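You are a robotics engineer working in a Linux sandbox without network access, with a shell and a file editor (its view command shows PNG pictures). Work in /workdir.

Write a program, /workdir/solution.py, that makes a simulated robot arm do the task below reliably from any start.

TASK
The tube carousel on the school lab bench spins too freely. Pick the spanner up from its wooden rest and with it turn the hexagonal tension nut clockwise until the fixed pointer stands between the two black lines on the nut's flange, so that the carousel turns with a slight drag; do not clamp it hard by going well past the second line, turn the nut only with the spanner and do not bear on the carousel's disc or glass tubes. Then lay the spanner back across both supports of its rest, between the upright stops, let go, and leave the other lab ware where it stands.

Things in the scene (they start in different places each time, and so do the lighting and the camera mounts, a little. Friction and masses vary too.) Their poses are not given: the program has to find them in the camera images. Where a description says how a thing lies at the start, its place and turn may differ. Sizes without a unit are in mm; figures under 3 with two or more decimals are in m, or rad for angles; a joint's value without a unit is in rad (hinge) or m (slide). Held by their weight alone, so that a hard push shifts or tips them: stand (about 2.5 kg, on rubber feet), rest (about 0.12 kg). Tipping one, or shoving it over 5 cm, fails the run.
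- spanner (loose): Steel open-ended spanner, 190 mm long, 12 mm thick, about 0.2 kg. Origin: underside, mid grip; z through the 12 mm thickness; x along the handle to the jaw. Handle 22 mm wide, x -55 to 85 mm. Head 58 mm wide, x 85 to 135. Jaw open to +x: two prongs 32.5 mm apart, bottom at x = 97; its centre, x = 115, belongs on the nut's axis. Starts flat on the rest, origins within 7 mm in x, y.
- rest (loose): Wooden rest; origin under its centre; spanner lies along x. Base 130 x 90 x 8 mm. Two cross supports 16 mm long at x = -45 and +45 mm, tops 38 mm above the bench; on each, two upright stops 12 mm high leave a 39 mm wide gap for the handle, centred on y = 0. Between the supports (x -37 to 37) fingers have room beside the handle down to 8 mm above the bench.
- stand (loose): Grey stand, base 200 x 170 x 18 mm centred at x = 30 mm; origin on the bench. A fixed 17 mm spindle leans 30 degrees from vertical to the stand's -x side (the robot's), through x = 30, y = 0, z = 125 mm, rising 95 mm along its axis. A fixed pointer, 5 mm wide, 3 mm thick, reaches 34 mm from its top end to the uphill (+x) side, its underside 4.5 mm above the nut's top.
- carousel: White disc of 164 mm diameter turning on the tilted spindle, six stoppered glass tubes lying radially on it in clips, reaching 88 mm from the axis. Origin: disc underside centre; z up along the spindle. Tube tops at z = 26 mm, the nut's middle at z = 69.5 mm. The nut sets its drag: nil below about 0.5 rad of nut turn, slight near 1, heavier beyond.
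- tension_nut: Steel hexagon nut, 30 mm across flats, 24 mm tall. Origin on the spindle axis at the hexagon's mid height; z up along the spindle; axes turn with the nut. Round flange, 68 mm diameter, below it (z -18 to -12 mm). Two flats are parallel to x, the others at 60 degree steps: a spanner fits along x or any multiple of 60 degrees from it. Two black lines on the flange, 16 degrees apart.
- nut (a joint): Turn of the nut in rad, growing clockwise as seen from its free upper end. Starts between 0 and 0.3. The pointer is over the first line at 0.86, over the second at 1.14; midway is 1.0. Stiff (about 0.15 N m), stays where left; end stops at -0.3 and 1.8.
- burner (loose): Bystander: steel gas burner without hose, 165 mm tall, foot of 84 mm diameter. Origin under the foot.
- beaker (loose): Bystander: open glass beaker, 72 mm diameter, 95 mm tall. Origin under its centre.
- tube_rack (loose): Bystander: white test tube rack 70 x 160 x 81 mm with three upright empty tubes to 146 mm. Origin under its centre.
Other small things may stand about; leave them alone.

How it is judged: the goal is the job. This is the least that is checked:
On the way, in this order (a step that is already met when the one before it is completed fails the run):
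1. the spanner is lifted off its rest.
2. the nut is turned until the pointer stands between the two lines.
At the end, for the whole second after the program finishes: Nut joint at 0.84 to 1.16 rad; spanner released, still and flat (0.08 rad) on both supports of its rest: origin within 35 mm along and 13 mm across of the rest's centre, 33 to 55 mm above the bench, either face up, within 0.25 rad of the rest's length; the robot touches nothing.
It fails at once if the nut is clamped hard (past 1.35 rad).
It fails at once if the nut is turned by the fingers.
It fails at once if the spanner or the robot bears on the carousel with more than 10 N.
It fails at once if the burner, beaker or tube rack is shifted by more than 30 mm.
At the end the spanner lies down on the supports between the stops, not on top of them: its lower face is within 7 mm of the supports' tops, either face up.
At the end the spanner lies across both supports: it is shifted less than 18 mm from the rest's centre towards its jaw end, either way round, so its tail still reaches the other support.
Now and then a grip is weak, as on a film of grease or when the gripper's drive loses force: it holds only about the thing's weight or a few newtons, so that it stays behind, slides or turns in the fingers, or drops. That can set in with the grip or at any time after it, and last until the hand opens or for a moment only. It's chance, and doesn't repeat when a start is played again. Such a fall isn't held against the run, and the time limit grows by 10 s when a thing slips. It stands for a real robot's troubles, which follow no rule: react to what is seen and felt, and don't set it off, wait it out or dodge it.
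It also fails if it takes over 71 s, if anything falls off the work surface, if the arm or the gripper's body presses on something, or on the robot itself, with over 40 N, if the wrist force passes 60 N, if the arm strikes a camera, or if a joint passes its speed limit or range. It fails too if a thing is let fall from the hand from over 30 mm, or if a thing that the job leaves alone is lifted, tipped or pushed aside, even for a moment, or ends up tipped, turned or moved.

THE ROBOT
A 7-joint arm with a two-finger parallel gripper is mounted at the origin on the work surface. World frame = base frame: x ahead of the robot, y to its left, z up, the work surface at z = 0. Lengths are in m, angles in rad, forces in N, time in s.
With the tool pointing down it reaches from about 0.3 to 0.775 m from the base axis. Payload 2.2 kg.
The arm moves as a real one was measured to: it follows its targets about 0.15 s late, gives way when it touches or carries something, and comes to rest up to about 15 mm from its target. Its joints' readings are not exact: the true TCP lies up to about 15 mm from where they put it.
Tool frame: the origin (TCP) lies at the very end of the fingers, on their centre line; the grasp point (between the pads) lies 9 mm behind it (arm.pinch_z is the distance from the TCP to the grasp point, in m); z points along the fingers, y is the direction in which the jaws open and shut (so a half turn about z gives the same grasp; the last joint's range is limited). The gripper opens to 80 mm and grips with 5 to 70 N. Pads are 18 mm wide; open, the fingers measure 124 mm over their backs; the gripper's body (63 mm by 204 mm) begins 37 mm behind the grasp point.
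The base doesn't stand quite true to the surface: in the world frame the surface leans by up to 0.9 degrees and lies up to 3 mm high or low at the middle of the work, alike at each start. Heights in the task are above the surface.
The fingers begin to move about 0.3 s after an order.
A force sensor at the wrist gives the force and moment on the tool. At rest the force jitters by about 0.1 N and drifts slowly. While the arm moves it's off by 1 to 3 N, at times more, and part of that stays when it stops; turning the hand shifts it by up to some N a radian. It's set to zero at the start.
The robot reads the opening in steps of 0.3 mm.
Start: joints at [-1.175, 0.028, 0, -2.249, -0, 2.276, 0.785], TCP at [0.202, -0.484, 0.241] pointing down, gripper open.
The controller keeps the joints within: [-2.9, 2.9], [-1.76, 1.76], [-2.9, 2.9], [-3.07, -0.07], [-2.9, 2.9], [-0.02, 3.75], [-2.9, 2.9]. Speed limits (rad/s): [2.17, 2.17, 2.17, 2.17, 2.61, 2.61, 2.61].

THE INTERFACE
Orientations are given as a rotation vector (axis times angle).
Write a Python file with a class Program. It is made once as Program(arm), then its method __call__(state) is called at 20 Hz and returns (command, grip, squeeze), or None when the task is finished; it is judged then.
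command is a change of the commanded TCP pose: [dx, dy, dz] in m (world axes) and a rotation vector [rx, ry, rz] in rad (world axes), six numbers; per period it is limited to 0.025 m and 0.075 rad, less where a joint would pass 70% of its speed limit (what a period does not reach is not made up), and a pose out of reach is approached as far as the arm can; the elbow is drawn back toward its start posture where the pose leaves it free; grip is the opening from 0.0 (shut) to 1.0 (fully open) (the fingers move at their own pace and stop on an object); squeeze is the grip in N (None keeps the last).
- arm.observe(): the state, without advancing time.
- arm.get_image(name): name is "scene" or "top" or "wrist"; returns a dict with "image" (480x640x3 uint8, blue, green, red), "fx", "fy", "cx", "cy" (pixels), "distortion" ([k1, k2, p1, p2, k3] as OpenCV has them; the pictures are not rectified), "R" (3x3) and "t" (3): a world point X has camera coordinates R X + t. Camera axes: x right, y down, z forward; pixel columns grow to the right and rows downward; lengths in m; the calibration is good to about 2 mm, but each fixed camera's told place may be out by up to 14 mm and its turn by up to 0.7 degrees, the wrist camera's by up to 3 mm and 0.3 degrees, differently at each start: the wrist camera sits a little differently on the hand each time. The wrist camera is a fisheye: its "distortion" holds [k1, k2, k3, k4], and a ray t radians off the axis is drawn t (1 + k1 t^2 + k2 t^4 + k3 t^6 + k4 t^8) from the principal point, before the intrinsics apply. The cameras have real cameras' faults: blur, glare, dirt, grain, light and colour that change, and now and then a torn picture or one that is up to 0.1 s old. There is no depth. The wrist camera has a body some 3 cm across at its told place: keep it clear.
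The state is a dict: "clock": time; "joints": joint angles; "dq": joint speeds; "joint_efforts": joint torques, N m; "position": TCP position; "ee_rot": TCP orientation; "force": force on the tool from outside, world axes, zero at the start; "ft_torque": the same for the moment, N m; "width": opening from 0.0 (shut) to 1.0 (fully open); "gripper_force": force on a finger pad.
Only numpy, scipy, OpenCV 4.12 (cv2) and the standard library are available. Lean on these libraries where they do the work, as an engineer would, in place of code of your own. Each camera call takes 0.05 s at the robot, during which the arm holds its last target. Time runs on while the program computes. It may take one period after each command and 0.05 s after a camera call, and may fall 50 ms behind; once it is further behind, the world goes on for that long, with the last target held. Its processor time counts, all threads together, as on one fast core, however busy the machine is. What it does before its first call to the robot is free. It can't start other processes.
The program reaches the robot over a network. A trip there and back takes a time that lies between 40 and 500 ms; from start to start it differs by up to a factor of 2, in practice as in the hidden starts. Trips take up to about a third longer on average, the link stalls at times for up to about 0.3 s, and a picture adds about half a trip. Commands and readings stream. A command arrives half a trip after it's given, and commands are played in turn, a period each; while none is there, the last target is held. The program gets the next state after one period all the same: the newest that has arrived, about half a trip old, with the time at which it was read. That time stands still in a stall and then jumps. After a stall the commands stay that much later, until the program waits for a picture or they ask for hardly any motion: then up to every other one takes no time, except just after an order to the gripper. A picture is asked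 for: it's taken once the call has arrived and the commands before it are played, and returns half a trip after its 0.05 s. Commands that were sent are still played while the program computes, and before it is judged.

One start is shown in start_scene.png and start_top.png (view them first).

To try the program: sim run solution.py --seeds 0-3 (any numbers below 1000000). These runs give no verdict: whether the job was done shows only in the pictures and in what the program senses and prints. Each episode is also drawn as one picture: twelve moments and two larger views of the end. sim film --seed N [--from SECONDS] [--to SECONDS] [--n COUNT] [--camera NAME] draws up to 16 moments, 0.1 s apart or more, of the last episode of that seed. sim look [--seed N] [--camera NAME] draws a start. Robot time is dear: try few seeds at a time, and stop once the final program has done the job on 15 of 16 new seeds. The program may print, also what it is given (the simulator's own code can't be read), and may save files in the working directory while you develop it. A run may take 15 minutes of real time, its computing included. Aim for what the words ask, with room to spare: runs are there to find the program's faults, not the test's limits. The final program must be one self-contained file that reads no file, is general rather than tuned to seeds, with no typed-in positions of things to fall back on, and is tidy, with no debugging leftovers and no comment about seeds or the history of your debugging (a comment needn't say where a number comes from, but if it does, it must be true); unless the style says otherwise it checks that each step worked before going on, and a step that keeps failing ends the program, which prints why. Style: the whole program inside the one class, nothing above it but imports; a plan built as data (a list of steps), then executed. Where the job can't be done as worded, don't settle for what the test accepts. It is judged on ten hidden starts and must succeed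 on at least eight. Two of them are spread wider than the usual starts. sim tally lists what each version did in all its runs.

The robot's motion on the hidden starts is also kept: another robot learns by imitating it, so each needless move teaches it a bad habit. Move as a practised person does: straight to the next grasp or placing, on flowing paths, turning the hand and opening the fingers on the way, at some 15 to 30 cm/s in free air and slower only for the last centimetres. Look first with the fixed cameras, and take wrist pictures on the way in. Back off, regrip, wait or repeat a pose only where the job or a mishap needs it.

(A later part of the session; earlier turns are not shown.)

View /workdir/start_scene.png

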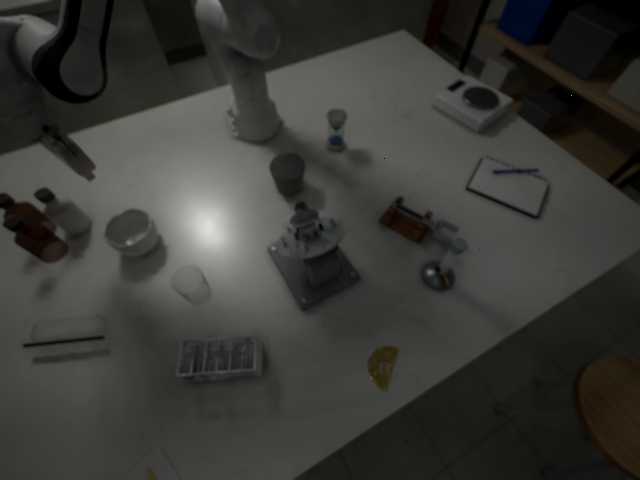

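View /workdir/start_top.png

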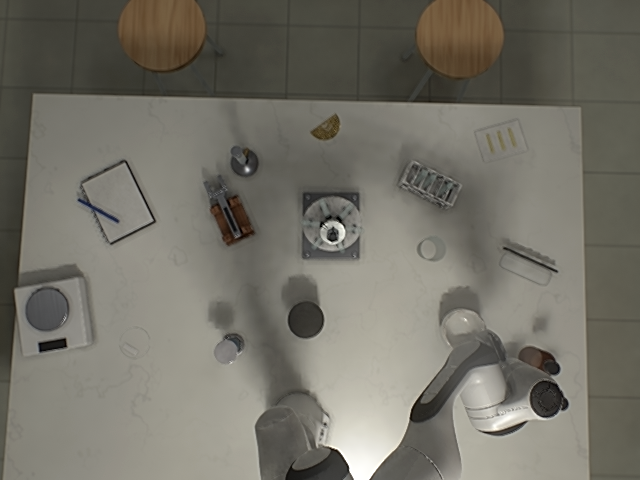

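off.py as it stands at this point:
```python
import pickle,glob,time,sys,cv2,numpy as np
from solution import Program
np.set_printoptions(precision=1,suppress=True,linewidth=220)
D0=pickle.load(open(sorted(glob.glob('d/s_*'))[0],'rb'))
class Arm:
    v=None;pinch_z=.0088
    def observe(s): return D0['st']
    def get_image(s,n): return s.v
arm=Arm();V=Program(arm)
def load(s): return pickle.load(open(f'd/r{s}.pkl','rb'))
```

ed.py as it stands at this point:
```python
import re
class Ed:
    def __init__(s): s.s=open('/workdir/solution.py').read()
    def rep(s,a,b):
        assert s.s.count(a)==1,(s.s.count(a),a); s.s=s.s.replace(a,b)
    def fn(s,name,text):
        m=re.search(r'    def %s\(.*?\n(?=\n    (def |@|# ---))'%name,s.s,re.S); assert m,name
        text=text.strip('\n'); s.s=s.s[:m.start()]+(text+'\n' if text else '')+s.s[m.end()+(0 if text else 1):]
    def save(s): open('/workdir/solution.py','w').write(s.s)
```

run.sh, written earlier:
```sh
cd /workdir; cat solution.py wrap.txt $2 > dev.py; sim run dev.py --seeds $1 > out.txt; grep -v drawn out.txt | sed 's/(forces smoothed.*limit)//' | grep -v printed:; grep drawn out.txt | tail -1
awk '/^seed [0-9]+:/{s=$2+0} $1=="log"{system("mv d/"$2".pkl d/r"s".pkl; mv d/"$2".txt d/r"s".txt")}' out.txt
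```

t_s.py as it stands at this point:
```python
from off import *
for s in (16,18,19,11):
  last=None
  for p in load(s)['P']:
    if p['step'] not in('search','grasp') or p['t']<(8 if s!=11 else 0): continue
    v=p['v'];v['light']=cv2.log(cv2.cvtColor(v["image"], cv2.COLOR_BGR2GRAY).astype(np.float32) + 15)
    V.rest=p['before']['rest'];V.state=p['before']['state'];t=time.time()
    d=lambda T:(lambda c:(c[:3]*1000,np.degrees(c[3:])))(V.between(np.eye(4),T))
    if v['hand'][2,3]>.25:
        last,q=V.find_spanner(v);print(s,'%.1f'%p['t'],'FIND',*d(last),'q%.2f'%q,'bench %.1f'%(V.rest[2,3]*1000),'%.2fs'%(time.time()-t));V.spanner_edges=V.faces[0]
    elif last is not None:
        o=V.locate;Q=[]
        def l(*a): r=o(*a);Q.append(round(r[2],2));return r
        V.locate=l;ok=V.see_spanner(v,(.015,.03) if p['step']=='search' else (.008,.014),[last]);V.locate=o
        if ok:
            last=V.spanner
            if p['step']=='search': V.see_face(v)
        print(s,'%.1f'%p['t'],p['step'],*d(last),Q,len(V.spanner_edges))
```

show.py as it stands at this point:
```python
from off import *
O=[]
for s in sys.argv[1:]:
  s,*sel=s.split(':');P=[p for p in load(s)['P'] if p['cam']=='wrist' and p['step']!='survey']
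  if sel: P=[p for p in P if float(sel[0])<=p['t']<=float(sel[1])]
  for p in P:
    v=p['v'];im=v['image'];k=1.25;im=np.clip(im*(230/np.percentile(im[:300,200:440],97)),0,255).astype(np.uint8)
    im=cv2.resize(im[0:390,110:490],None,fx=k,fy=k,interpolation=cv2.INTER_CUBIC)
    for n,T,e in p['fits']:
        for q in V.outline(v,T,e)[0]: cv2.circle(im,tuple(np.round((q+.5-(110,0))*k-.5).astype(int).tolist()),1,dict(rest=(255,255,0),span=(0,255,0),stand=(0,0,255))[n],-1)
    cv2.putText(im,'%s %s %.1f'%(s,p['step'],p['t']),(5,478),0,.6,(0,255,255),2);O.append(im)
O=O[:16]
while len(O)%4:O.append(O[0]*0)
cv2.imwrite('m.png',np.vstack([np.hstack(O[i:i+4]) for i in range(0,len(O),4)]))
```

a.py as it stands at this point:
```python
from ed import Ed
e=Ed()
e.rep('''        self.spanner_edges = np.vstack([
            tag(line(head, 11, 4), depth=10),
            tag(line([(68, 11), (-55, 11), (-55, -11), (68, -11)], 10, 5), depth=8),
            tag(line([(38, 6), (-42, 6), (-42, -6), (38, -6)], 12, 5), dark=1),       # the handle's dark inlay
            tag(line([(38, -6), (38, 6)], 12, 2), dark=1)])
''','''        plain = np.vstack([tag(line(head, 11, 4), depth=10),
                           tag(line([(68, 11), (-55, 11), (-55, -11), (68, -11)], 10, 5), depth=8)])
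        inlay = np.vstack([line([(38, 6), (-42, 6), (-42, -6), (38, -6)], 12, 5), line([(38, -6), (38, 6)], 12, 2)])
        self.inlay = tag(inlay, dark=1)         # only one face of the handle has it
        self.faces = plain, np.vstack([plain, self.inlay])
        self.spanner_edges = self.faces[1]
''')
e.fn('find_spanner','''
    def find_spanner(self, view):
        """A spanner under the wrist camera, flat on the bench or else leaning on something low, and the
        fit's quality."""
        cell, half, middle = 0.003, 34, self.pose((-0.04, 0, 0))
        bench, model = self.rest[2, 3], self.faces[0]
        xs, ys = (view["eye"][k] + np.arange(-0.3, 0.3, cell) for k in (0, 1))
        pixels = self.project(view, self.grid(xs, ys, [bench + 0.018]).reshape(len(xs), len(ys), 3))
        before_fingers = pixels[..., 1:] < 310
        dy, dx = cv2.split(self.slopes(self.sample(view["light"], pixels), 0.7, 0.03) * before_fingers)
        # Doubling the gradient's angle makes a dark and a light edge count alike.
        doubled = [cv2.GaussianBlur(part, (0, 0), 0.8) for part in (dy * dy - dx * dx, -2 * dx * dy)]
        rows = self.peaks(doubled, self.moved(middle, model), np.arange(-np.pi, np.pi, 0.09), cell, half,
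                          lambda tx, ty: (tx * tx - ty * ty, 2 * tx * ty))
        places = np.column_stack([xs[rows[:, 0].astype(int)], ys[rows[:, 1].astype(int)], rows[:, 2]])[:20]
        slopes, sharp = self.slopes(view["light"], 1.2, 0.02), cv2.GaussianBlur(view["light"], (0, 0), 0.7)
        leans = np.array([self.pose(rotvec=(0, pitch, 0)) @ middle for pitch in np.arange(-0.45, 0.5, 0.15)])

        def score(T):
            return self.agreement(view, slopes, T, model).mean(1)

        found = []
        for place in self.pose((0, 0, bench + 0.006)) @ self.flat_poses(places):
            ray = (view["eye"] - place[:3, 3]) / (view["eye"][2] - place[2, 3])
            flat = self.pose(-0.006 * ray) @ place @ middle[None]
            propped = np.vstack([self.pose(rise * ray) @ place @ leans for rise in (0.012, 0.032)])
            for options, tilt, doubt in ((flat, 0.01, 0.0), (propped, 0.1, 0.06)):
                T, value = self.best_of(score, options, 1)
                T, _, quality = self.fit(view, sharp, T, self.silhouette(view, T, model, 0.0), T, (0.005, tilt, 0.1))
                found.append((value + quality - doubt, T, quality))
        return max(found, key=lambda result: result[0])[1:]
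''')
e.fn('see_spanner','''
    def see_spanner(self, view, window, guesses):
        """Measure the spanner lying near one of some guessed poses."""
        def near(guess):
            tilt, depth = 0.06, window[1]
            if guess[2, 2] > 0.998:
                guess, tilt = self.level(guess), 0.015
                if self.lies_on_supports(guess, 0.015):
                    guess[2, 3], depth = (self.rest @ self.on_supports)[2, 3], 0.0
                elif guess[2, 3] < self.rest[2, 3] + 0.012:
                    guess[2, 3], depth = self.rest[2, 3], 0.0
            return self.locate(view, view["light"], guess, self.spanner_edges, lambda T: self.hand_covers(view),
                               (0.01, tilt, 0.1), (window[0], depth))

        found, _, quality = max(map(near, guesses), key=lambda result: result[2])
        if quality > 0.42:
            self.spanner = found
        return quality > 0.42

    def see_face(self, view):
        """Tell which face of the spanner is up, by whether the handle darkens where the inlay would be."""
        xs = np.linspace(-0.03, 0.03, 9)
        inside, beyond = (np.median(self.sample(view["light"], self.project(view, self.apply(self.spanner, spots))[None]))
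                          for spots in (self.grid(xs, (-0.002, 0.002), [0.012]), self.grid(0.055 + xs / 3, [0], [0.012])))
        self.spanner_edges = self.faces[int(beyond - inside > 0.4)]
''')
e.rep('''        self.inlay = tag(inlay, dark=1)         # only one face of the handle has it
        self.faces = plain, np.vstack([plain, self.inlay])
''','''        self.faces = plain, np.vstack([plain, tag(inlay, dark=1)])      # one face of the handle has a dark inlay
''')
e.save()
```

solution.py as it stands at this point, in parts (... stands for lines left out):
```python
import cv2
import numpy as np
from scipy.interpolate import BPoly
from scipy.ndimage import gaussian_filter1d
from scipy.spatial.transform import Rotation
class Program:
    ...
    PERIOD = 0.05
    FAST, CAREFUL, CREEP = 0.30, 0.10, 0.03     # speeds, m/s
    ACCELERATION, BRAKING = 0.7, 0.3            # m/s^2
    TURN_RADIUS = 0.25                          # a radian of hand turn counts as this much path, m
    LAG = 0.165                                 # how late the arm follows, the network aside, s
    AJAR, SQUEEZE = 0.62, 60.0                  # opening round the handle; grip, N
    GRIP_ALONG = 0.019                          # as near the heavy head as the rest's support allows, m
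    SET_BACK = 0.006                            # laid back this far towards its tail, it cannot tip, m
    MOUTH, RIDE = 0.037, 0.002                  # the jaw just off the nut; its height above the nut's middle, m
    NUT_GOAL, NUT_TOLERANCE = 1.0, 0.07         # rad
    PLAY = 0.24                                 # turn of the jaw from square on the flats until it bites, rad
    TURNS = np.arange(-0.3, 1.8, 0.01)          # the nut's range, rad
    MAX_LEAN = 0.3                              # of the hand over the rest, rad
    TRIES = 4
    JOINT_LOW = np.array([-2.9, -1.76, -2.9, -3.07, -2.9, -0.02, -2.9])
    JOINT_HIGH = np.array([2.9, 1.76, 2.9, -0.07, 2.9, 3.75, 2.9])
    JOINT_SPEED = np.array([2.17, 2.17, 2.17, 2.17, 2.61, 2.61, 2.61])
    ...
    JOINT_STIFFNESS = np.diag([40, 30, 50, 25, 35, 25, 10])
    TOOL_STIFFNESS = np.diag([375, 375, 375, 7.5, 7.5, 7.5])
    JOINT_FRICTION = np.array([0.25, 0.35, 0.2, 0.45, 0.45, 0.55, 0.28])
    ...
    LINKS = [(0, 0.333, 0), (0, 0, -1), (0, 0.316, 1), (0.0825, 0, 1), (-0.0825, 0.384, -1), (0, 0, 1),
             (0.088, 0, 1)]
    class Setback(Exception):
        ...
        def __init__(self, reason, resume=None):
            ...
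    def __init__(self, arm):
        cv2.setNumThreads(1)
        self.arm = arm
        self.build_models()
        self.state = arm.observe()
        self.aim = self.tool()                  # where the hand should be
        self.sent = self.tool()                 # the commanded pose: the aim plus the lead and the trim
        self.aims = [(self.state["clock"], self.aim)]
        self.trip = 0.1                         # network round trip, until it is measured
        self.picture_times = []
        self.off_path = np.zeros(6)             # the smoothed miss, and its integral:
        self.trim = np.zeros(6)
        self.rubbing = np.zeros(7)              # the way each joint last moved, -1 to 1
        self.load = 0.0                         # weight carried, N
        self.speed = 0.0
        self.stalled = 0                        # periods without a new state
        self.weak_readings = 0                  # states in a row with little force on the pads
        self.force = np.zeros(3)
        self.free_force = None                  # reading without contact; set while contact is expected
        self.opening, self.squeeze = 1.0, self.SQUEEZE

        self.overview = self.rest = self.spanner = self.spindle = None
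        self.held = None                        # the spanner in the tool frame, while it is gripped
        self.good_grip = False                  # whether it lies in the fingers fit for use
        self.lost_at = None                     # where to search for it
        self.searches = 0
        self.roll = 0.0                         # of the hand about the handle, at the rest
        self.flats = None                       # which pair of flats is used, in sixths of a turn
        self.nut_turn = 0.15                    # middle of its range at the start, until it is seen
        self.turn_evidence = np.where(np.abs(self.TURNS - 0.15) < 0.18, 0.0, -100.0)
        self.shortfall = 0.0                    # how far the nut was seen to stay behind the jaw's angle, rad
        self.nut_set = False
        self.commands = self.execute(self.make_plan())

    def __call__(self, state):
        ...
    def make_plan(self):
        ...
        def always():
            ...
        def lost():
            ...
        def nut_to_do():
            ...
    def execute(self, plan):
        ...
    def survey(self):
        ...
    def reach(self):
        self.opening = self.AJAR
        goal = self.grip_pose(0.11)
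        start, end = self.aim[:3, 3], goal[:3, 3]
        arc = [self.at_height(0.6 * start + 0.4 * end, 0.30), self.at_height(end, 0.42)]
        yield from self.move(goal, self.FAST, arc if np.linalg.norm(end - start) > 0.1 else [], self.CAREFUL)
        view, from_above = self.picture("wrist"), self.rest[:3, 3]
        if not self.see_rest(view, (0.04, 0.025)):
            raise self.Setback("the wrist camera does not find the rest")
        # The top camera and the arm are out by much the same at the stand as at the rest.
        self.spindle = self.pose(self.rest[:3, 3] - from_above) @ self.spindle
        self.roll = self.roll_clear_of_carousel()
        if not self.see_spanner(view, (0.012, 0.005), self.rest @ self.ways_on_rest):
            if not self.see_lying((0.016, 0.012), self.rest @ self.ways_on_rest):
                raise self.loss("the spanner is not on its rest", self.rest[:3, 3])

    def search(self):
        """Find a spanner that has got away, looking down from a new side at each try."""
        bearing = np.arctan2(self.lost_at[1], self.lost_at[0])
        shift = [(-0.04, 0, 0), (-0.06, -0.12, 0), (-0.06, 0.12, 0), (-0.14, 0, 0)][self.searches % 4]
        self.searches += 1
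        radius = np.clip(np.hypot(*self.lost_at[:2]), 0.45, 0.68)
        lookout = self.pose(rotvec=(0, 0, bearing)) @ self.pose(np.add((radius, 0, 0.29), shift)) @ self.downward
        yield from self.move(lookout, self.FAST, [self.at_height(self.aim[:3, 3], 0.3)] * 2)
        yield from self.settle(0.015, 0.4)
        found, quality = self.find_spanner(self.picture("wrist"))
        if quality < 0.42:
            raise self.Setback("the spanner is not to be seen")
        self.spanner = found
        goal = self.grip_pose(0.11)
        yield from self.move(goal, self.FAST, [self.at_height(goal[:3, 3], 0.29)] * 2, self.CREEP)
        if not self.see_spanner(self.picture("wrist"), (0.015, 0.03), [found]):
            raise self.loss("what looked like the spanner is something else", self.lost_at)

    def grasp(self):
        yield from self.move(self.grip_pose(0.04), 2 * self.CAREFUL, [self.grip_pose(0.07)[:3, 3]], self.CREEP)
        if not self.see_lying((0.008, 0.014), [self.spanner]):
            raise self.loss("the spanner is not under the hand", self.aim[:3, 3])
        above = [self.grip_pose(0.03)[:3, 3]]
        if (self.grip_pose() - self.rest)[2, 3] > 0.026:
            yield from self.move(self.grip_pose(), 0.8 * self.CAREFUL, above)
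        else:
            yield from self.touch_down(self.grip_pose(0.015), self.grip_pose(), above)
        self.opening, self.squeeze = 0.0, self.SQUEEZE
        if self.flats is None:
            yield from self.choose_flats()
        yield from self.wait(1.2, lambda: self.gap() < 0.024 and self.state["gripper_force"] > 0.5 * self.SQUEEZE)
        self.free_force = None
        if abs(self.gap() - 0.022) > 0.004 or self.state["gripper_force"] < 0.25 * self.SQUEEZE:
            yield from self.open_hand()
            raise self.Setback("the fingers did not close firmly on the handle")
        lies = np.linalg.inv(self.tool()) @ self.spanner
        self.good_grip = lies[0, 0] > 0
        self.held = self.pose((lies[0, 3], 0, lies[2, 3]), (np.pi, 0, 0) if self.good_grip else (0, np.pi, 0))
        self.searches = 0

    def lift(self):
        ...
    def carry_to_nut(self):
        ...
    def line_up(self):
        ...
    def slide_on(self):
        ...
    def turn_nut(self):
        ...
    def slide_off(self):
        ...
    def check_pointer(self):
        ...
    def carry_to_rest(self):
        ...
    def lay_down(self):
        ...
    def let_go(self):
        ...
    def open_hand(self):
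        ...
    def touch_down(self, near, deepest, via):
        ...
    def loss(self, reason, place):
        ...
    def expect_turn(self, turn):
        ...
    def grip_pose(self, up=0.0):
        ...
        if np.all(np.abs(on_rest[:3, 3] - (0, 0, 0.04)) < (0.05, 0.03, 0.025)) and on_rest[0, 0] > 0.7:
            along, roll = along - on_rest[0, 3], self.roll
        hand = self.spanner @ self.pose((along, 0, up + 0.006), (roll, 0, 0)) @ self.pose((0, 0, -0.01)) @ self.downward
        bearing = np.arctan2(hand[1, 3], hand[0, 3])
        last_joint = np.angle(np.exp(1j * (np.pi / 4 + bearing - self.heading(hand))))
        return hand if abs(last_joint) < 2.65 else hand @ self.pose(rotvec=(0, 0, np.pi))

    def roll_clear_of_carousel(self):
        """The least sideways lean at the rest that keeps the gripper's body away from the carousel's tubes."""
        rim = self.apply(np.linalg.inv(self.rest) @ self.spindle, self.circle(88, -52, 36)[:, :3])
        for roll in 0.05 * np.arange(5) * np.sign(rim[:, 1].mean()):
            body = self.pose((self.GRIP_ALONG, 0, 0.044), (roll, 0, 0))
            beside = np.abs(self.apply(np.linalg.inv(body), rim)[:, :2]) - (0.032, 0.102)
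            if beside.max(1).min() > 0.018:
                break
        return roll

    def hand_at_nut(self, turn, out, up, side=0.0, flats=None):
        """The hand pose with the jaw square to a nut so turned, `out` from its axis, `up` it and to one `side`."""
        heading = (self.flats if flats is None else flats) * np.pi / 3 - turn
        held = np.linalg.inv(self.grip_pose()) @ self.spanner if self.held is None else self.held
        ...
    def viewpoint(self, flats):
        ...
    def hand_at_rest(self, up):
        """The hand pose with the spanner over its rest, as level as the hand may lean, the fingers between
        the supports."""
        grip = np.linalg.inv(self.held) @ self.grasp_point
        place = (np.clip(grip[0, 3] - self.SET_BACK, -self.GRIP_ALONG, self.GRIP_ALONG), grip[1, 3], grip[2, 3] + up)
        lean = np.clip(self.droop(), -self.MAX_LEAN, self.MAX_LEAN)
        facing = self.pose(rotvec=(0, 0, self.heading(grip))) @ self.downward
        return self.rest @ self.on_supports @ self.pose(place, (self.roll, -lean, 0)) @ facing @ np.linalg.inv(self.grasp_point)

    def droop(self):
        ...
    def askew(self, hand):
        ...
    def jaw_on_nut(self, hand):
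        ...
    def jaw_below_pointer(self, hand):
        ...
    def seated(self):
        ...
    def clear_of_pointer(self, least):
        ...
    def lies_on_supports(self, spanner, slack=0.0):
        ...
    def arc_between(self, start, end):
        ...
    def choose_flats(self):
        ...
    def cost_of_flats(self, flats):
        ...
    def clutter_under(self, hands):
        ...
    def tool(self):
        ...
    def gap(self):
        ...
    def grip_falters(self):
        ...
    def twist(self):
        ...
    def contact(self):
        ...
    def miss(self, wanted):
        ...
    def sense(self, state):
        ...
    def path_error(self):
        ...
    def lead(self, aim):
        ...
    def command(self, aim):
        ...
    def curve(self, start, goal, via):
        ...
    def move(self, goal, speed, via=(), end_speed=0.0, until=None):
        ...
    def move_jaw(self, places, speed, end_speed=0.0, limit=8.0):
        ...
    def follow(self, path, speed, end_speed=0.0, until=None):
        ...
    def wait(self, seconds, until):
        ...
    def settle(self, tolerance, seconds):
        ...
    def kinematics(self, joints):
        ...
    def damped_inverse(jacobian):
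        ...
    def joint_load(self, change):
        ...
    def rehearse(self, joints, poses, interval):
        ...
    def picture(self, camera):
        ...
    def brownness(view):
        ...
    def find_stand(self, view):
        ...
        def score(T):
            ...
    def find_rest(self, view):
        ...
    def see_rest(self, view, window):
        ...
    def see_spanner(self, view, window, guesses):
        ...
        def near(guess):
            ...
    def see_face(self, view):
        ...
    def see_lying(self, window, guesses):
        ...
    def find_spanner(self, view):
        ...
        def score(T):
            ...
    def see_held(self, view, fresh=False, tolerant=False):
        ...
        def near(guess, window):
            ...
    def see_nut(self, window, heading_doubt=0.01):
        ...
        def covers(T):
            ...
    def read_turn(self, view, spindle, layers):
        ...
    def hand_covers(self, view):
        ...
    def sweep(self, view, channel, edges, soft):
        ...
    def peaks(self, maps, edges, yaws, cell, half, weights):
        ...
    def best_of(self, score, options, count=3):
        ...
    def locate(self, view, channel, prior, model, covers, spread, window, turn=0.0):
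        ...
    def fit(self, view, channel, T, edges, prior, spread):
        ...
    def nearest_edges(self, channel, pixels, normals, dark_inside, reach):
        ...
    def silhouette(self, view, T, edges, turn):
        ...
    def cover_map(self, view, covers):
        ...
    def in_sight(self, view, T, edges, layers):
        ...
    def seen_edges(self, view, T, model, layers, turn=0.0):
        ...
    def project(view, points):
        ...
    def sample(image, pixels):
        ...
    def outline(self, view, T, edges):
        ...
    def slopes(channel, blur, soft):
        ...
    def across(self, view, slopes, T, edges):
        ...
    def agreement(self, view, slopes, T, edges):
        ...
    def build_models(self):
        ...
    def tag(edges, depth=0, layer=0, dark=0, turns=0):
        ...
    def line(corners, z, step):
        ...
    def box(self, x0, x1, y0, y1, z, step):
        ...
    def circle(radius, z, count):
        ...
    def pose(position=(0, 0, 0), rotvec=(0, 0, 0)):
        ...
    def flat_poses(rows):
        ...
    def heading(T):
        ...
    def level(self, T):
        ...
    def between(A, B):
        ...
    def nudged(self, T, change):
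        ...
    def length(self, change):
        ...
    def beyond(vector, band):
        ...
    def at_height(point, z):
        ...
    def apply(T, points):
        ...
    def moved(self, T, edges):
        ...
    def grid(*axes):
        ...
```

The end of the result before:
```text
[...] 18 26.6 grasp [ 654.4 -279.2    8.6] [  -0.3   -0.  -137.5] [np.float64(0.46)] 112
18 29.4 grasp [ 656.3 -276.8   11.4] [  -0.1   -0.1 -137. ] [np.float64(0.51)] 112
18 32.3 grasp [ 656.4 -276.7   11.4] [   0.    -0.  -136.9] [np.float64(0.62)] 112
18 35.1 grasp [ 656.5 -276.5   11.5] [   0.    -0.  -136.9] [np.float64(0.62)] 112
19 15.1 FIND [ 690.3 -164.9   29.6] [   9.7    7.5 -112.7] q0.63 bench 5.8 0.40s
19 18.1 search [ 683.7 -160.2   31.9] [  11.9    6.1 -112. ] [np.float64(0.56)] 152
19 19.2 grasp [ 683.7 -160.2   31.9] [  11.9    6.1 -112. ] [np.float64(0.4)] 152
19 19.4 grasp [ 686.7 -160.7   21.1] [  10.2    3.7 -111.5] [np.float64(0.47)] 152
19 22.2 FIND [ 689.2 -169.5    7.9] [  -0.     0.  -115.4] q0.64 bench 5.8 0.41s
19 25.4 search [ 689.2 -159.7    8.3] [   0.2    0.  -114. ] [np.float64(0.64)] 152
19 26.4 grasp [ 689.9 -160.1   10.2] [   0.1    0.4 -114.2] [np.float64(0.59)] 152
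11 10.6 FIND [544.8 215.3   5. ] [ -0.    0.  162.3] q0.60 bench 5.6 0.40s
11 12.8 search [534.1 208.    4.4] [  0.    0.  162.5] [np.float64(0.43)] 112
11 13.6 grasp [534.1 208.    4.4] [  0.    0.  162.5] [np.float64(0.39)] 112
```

```bash
cd /workdir && cat > t_s.py <<'EOF'
from off import *
O=[]
for s in map(int,sys.argv[1:]):
  last=None
  for p in load(s)['P']:
    if p['step']=='lift': last=None
    if p['step'] not in('search','grasp'): continue
    v=p['v'];v['light']=cv2.log(cv2.cvtColor(v["image"], cv2.COLOR_BGR2GRAY).astype(np.float32) + 15)
    V.rest=p['before']['rest'];V.state=p['before']['state'];t=time.time()
    d=lambda T:(lambda c:(c[:3]*1000,np.degrees(c[3:])))(V.between(np.eye(4),T))
    if v['hand'][2,3]>.25:
        last,q=V.find_spanner(v);print(s,'%.1f'%p['t'],'FIND',*d(last),'q%.2f'%q,'bench %.1f'%(V.rest[2,3]*1000),'%.2fs'%(time.time()-t));V.spanner_edges=V.faces[0]
    elif last is not None:
        o=V.locate;Q=[]
        def l(*a): r=o(*a);Q.append(float(round(r[2],2)));return r
        V.locate=l;ok=V.see_spanner(v,(.015,.03) if p['step']=='search' else (.008,.014),[last]);V.locate=o
        if ok:
            last=V.spanner
            if p['step']=='search': V.see_face(v)
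        print(s,'%.1f'%p['t'],p['step'],*d(last),Q,len(V.spanner_edges))
    else: continue
    im=v['image'];k=1.25;im=np.clip(im*(230/np.percentile(im[:300,200:440],97)),0,255).astype(np.uint8)
    im=cv2.resize(im[0:390,110:490],None,fx=k,fy=k,interpolation=cv2.INTER_CUBIC)
    for q in V.outline(v,last,V.silhouette(v,last,V.spanner_edges,0))[0]: cv2.circle(im,tuple(np.round((q+.5-(110,0))*k-.5).astype(int).tolist()),1,(0,255,0),-1)
    cv2.putText(im,'%s %s %.1f'%(s,p['step'],p['t']),(5,478),0,.6,(0,255,255),2);O.append(im)
O=O[:16]
while len(O)%4:O.append(O[0]*0)
cv2.imwrite('m.png',np.vstack([np.hstack(O[i:i+4]) for i in range(0,len(O),4)]))
EOF
python3 t_s.py 11 16 19 >/dev/null
```

View /workdir/m.png

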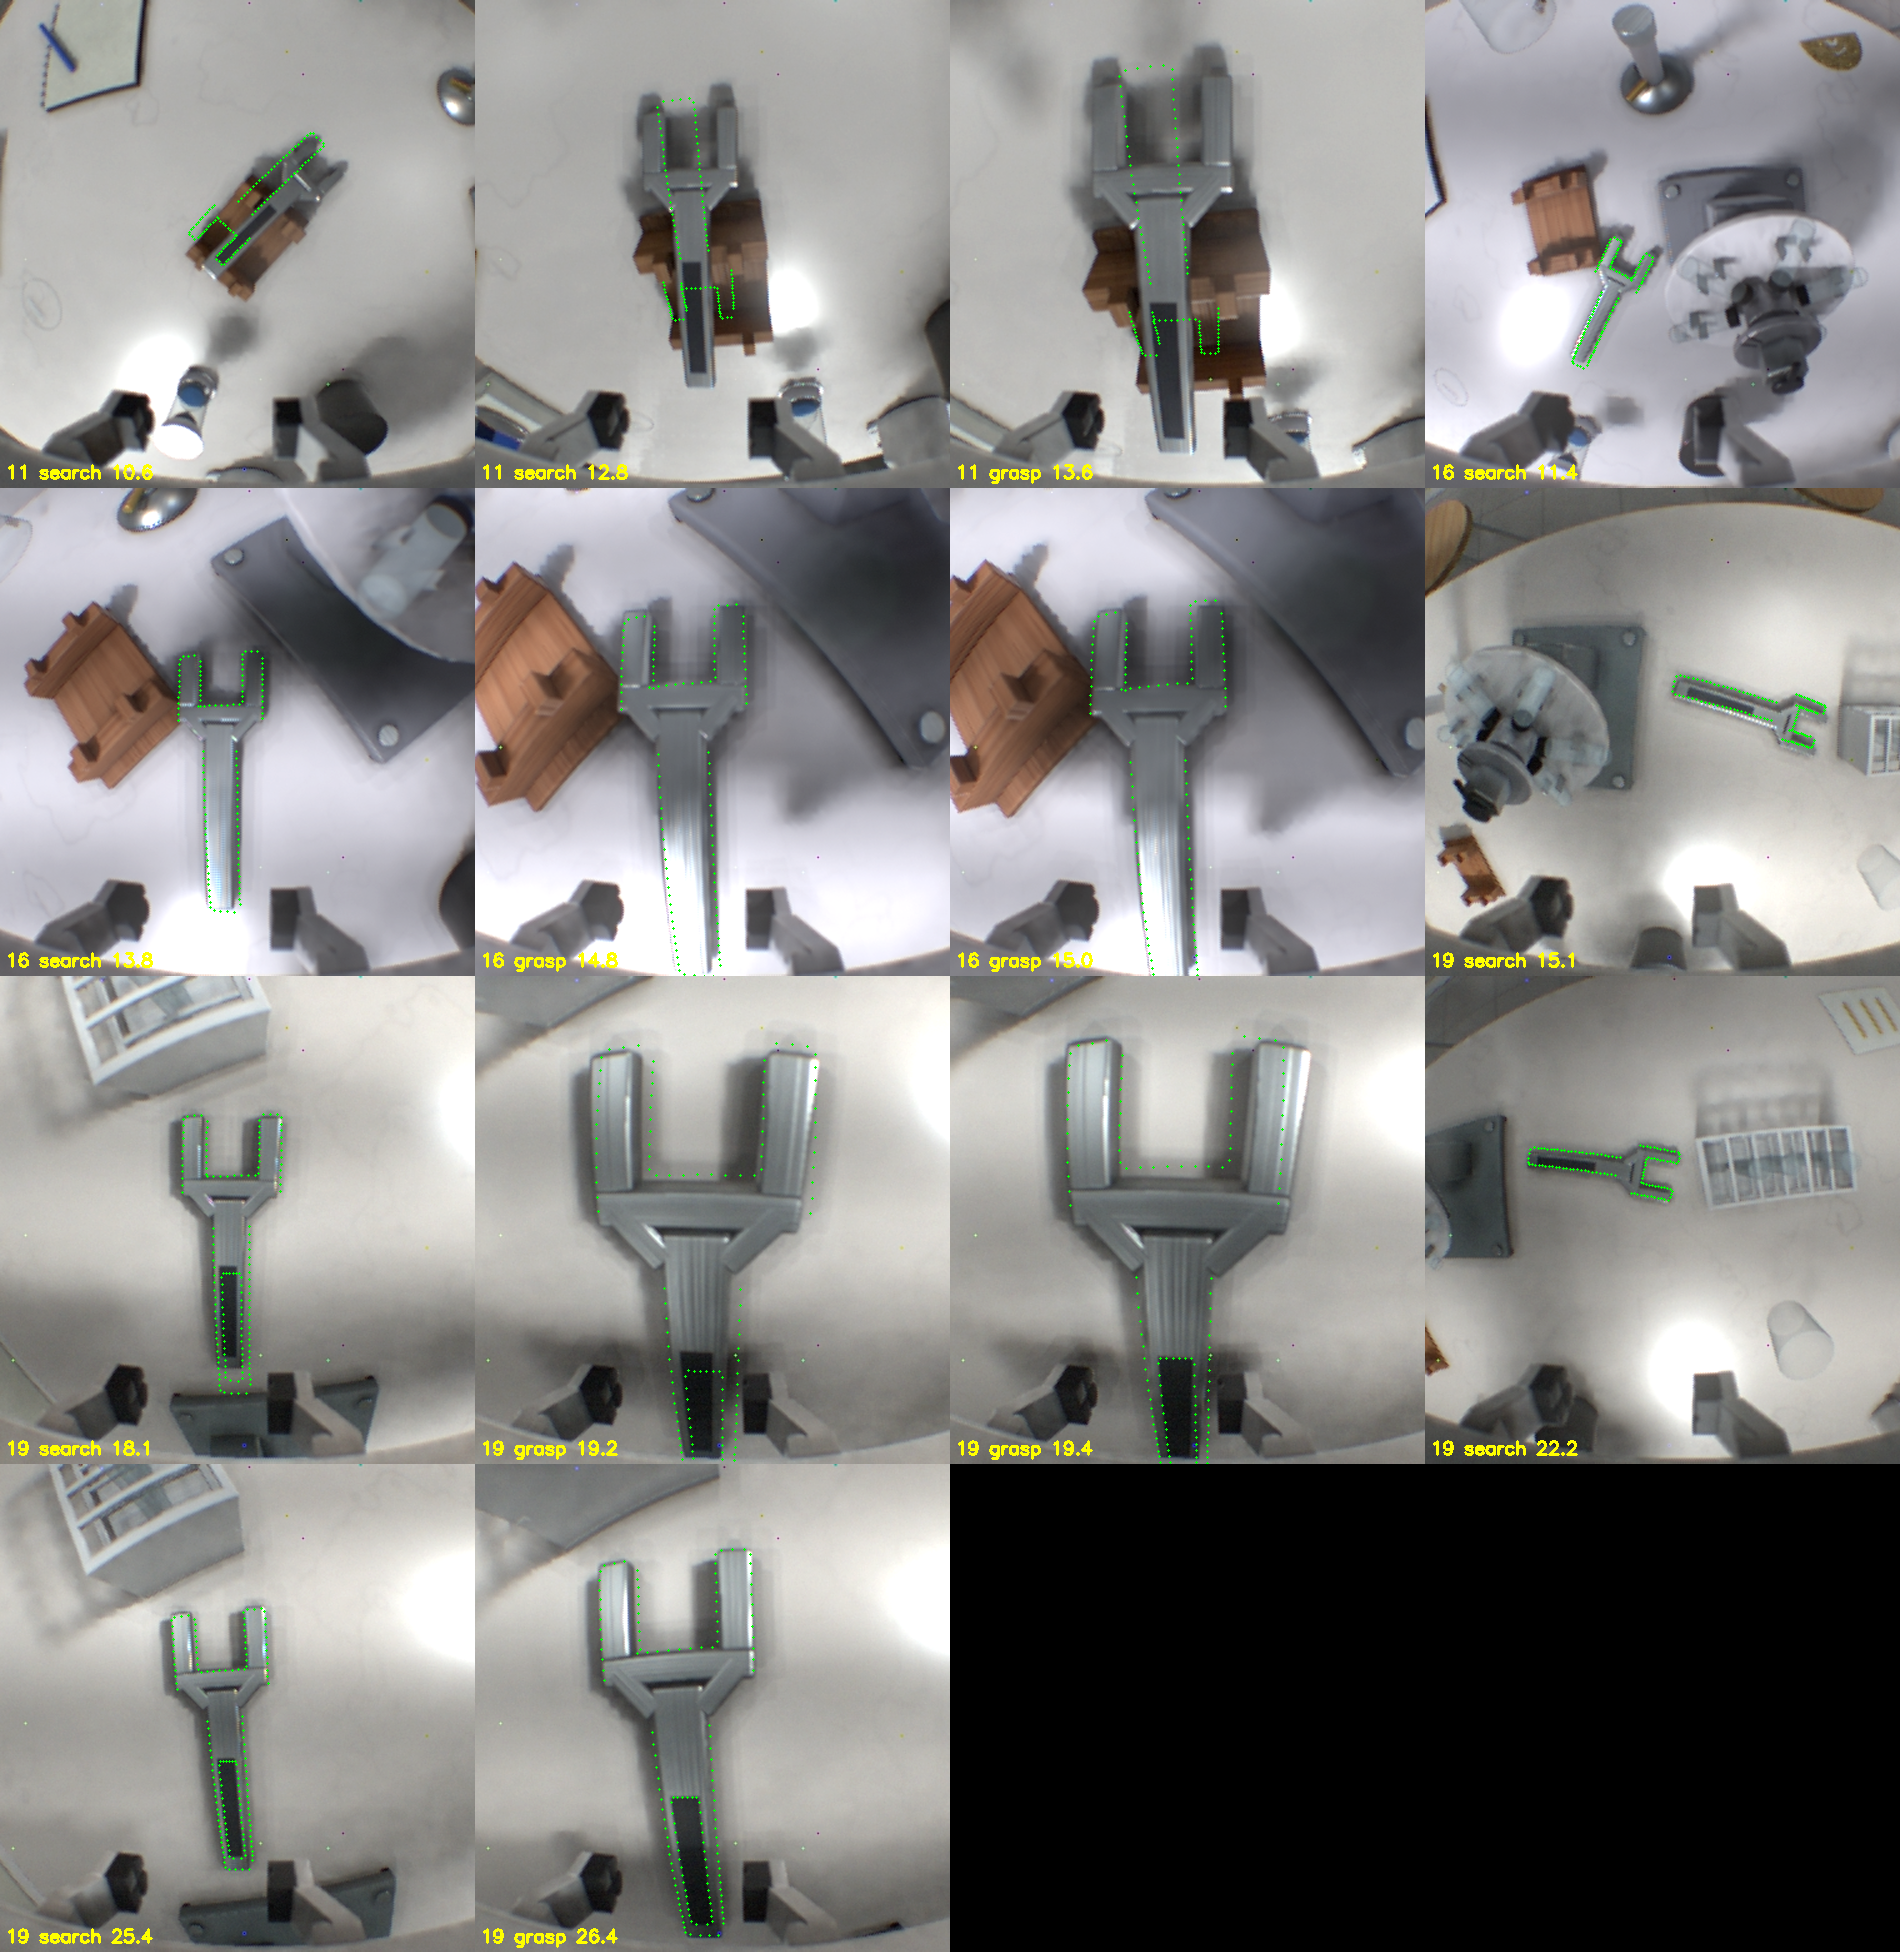

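```bash
cd /workdir && cat > a.py <<'EOF'
from ed import Ed
e=Ed()
e.fn('see_face','')
e.fn('find_spanner','''
    def find_spanner(self, view):
        """Look for a spanner under the wrist camera: on its rest, flat on the bench or propped on something low.

        Returns its pose, the fit's quality and the model of the face that is up."""
        cell, half, middle, bench = 0.003, 34, self.pose((-0.04, 0, 0)), self.rest[2, 3]
        xs, ys = (view["eye"][k] + np.arange(-0.3, 0.3, cell) for k in (0, 1))
        pixels = self.project(view, self.grid(xs, ys, [bench + 0.018]).reshape(len(xs), len(ys), 3))
        before_fingers = pixels[..., 1:] < 310
        dy, dx = cv2.split(self.slopes(self.sample(view["light"], pixels), 0.7, 0.03) * before_fingers)
        # Doubling the gradient's angle makes a dark and a light edge count alike.
        doubled = [cv2.GaussianBlur(part, (0, 0), 0.8) for part in (dy * dy - dx * dx, -2 * dx * dy)]
        rows = self.peaks(doubled, self.moved(middle, self.faces[0]), np.arange(-np.pi, np.pi, 0.09), cell, half,
                          lambda tx, ty: (tx * tx - ty * ty, 2 * tx * ty))
        places = np.column_stack([xs[rows[:, 0].astype(int)], ys[rows[:, 1].astype(int)], rows[:, 2]])[:15]
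        leans = np.array([self.pose(rotvec=(0, pitch, 0)) @ middle for pitch in np.arange(-0.45, 0.5, 0.15)])
        about = self.flat_poses(self.grid(np.arange(-0.02, 0.021, 0.004), np.arange(-0.015, 0.016, 0.003), [0]))
        # Rows of: poses to start from, the tilt left free, and how much less likely it is to lie so.
        ways = [(self.rest @ about @ way, 0.05, 0.0) for way in self.ways_on_rest]
        for place in self.pose((0, 0, bench + 0.006)) @ self.flat_poses(places):
            ray = (view["eye"] - place[:3, 3]) / (view["eye"][2] - place[2, 3])
            ways.append((self.pose(-0.006 * ray) @ place @ middle[None], 0.01, 0.0))
            ways.append((np.vstack([self.pose(rise * ray) @ place @ leans for rise in (0.012, 0.032)]), 0.1, 0.1))
        slopes, sharp = self.slopes(view["light"], 1.2, 0.02), cv2.GaussianBlur(view["light"], (0, 0), 0.7)
        found = []
        for face in self.faces:
            for options, tilt, doubt in ways:
                T, value = self.best_of(lambda poses: self.agreement(view, slopes, poses, face).mean(1), options, 1)
                T, _, quality = self.fit(view, sharp, T, self.silhouette(view, T, face, 0.0), T, (0.005, tilt, 0.1))
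                found.append((value + quality - doubt + 0.002 * len(face), T, quality, face))
        return max(found, key=lambda result: result[0])[1:]
''')
e.save()
s=open('t_s.py').read()
s=s.replace("last,q=V.find_spanner(v)","last,q,V.spanner_edges=V.find_spanner(v)").replace(";V.spanner_edges=V.faces[0]","").replace("            if p['step']=='search': V.see_face(v)\n","")
open('t_s.py','w').write(s)
EOF
python3 a.py; python3 t_s.py 11 16 18 19
```

```text
11 10.6 FIND [461.7 222.   58.5] [  0.8  23.7 -19.2] q0.72 bench 5.6 0.62s
11 12.8 search [457.7 227.6  63.2] [  1.   23.9 -18.9] [0.74] 152
11 13.6 grasp [458.4 228.9  64.3] [  0.9  23.5 -18.7] [0.72] 152
16 11.4 FIND [407.6 169.3  10.1] [  0.   -0.  -18.8] q0.68 bench 9.3 0.62s
16 13.8 search [411.7 175.6   9.7] [  0.   -0.1 -19.1] [0.53] 112
16 14.8 grasp [411.7 175.6   9.7] [  0.   -0.1 -19.1] [0.42] 112
16 15.0 grasp [410.7 175.2  14.8] [  0.   -0.1 -18.7] [0.49] 112
18 15.2 FIND [ 656.9 -278.5   11.4] [  -0.    -0.  -137.1] q0.68 bench 9.1 0.57s
18 19.2 search [ 667.  -273.6   11.2] [   0.4   -0.  -140. ] [0.63] 112
18 22.9 FIND [ 654.1 -274.9    8.8] [  -0.    -0.  -137.2] q0.61 bench 9.1 0.61s
18 25.5 search [ 662.8 -277.1   16.8] [  -0.     0.  -137.7] [0.55] 112
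18 26.6 grasp [ 654.4 -279.2    8.6] [  -0.3   -0.  -137.5] [0.46] 112
18 29.4 grasp [ 656.3 -276.8   11.4] [  -0.1   -0.1 -137. ] [0.51] 112
18 32.3 grasp [ 656.4 -276.7   11.4] [   0.    -0.  -136.9] [0.62] 112
18 35.1 grasp [ 656.5 -276.5   11.5] [   0.    -0.  -136.9] [0.62] 112
19 15.1 FIND [ 681.3 -167.5    6.9] [  -0.1    0.  -115.1] q0.73 bench 5.8 0.60s
19 18.1 search [ 689.3 -160.4    7.3] [   0.1    0.  -114.7] [0.66] 152
19 19.2 grasp [ 690.  -158.5    9.8] [  -0.4   -0.3 -114.4] [0.63] 152
19 19.4 grasp [ 689.9 -158.6   10.3] [  -0.3   -0.2 -114.3] [0.64] 152
19 22.2 FIND [ 684.  -167.5    7.2] [  -0.     0.  -115.5] q0.62 bench 5.8 0.62s
19 25.4 search [ 689.6 -161.6    7.4] [   0.     0.1 -114.5] [0.64] 152
19 26.4 grasp [ 690.5 -159.3    9.6] [  -0.1    0.2 -114.3] [0.59] 152
```

```bash
cd /workdir && cat > a.py <<'EOF'
from ed import Ed
e=Ed()
e.rep('''        found, quality = self.find_spanner(self.picture("wrist"))
        if quality < 0.42:
            raise self.Setback("the spanner is not to be seen")
        self.spanner = found
        goal = self.grip_pose(0.11)
        yield from self.move(goal, self.FAST, [self.at_height(goal[:3, 3], 0.29)] * 2, self.CREEP)
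        if not self.see_spanner(self.picture("wrist"), (0.015, 0.03), [found]):
''','''        self.spanner, quality, self.spanner_edges = self.find_spanner(self.picture("wrist"))
        if quality < 0.5:
            raise self.loss("the spanner is not to be seen", self.lost_at)
        self.stray_grip = self.grip_clear_of_carousel()
        if self.room_for(self.grip_pose()) < 0.005:
            raise self.loss("the spanner lies too near the carousel for the hand", self.lost_at)
        goal = self.grip_pose(0.14)
        yield from self.move(goal, self.FAST, [self.at_height(goal[:3, 3], 0.29)] * 3, self.CREEP)
        if not self.see_lying((0.018, 0.02), [self.spanner]):
''')
e.rep('''        yield from self.move(self.grip_pose(0.04), 2 * self.CAREFUL, [self.grip_pose(0.07)[:3, 3]], self.CREEP)
''','''        speed, before = self.CAREFUL * (2 if self.on_rest() else 0.8), self.force
        if (yield from self.move(self.grip_pose(0.04), speed, [self.grip_pose(0.07)[:3, 3]], self.CREEP,
                                 lambda: np.linalg.norm(self.force - before) > 10)):
            raise self.loss("the hand met something on its way down", self.spanner[:3, 3])
''')
e.fn('grip_pose','''
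    def on_rest(self):
        lies = np.linalg.inv(self.rest) @ self.spanner
        return np.all(np.abs(lies[:3, 3] - (0, 0, 0.04)) < (0.05, 0.03, 0.025)) and lies[0, 0] > 0.7

    def grip_pose(self, up=0.0, grip=None):
        """The hand round the handle, its camera towards the jaw if the last joint can turn that far."""
        along, roll = grip or self.stray_grip
        if self.on_rest():
            along, roll = self.GRIP_ALONG - (np.linalg.inv(self.rest) @ self.spanner)[0, 3], self.roll
        hand = self.spanner @ self.pose((along, 0, up + 0.006), (roll, 0, 0)) @ self.pose((0, 0, -0.01)) @ self.downward
        bearing = np.arctan2(hand[1, 3], hand[0, 3])
        last_joint = np.angle(np.exp(1j * (np.pi / 4 + bearing - self.heading(hand))))
        return hand if abs(last_joint) < 2.65 else hand @ self.pose(rotvec=(0, 0, np.pi))

    def room_for(self, hand):
        """By how much the gripper's body and the camera pass the carousel's tubes on their way to a pose."""
        rim = self.apply(np.linalg.inv(hand) @ self.spindle, self.circle(88, -52, 36)[:, :3])[:, :2]
        parts = (((0, 0), (0.032, 0.102)), (np.linalg.inv(self.hand_on_lens)[:2, 3], 0.018))
        return min((np.abs(rim - centre) - half).max(1).min() for centre, half in parts)

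    def grip_clear_of_carousel(self):
        """The place along the handle and the sideways lean with which to pick up a spanner that has strayed."""
        grips = [(along, roll) for roll in (0, 0.1, -0.1, 0.2, -0.2) for along in (self.GRIP_ALONG, 0.035, 0, -0.012)]
        return max(grips, key=lambda grip: min(self.room_for(self.grip_pose(0, grip)), 0.018))
''')
e.fn('roll_clear_of_carousel','''
    def roll_clear_of_carousel(self):
        """The least sideways lean at the rest that keeps the hand away from the carousel's tubes."""
        side = np.sign((np.linalg.inv(self.rest) @ self.spindle)[1, 3])
        for roll in 0.05 * np.arange(5) * side:
            if self.room_for(self.rest @ self.pose((self.GRIP_ALONG, 0, 0.044), (roll, 0, 0)) @ self.downward) > 0.018:
                break
        return roll
''')
e.rep('''        self.roll = 0.0 ''','''        self.stray_grip = (self.GRIP_ALONG, 0)  # place along the handle and roll, away from the rest
        self.roll = 0.0 ''')
e.rep('''        return self.rest @ self.on_supports @ self.pose(place, (self.roll, -lean, 0)) @ facing @ np.linalg.inv(self.grasp_point)
''','''        between_pads = self.rest @ self.on_supports @ self.pose(place, (self.roll, -lean, 0)) @ facing
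        return between_pads @ np.linalg.inv(self.grasp_point)
''')
e.save()
EOF
python3 a.py; awk 'length>120{print FILENAME": "FNR}' solution.py
for m in $(grep -oP '^    def \K\w+' solution.py); do c=$(grep -cw $m solution.py); [ $c -lt 2 ] && echo unused $m; done
inj(){ (cat inj.txt; echo "STEP,AT,DUR,OPEN=$2") > inj2.txt; bash run.sh $1 inj2.txt; }
inj 17 "'carry to nut',14,12,0.30"; inj 18 "'line up',10,12,0.30"
```

```text
solution.py: 481
unused __call__
seed 17: ran (35.76 s, 1.24 s of it while the program computed)
  peaks : {'wrist_N': 8.67, 'joint_speed': 0.54}
    Step 'carry to nut': the grip faltered; going on from 'carry to nut'.
    Step 'carry to rest': the spanner has slipped out of the fingers; going on from 'search'.
    Done: the nut stands at 1.00 rad and the spanner is back on its rest.
    log 81130464 flats 2 roll -0.00 final [-7.   1.   1.7] [ 0.  -0.1 -0.8]
1 run
seed 17 drawn, picture: /workdir/pics/film_42_17.png
seed 18: ran (68.59 s, 0.96 s of it while the program computed)
  peaks : {'wrist_N': 14.54, 'joint_speed': 0.55}
    Step 'slide on': the spanner has slipped out of the fingers; going on from 'search'.
    Step 'grasp': the fingers did not close firmly on the handle; going on from 'grasp'.
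    Step 'grasp': the fingers did not close firmly on the handle; going on from 'grasp'.
    Step 'grasp': the fingers did not close firmly on the handle; going on from 'grasp'.
    Stopped: step 'grasp' keeps failing: the fingers did not close firmly on the handle.
    log 38262847 flats 2 roll -0.00 final [  75.1 -618.   -36.5] [  -0.1   -0.1 -138.3]
1 run
seed 18 drawn, picture: /workdir/pics/film_43_18.png
```

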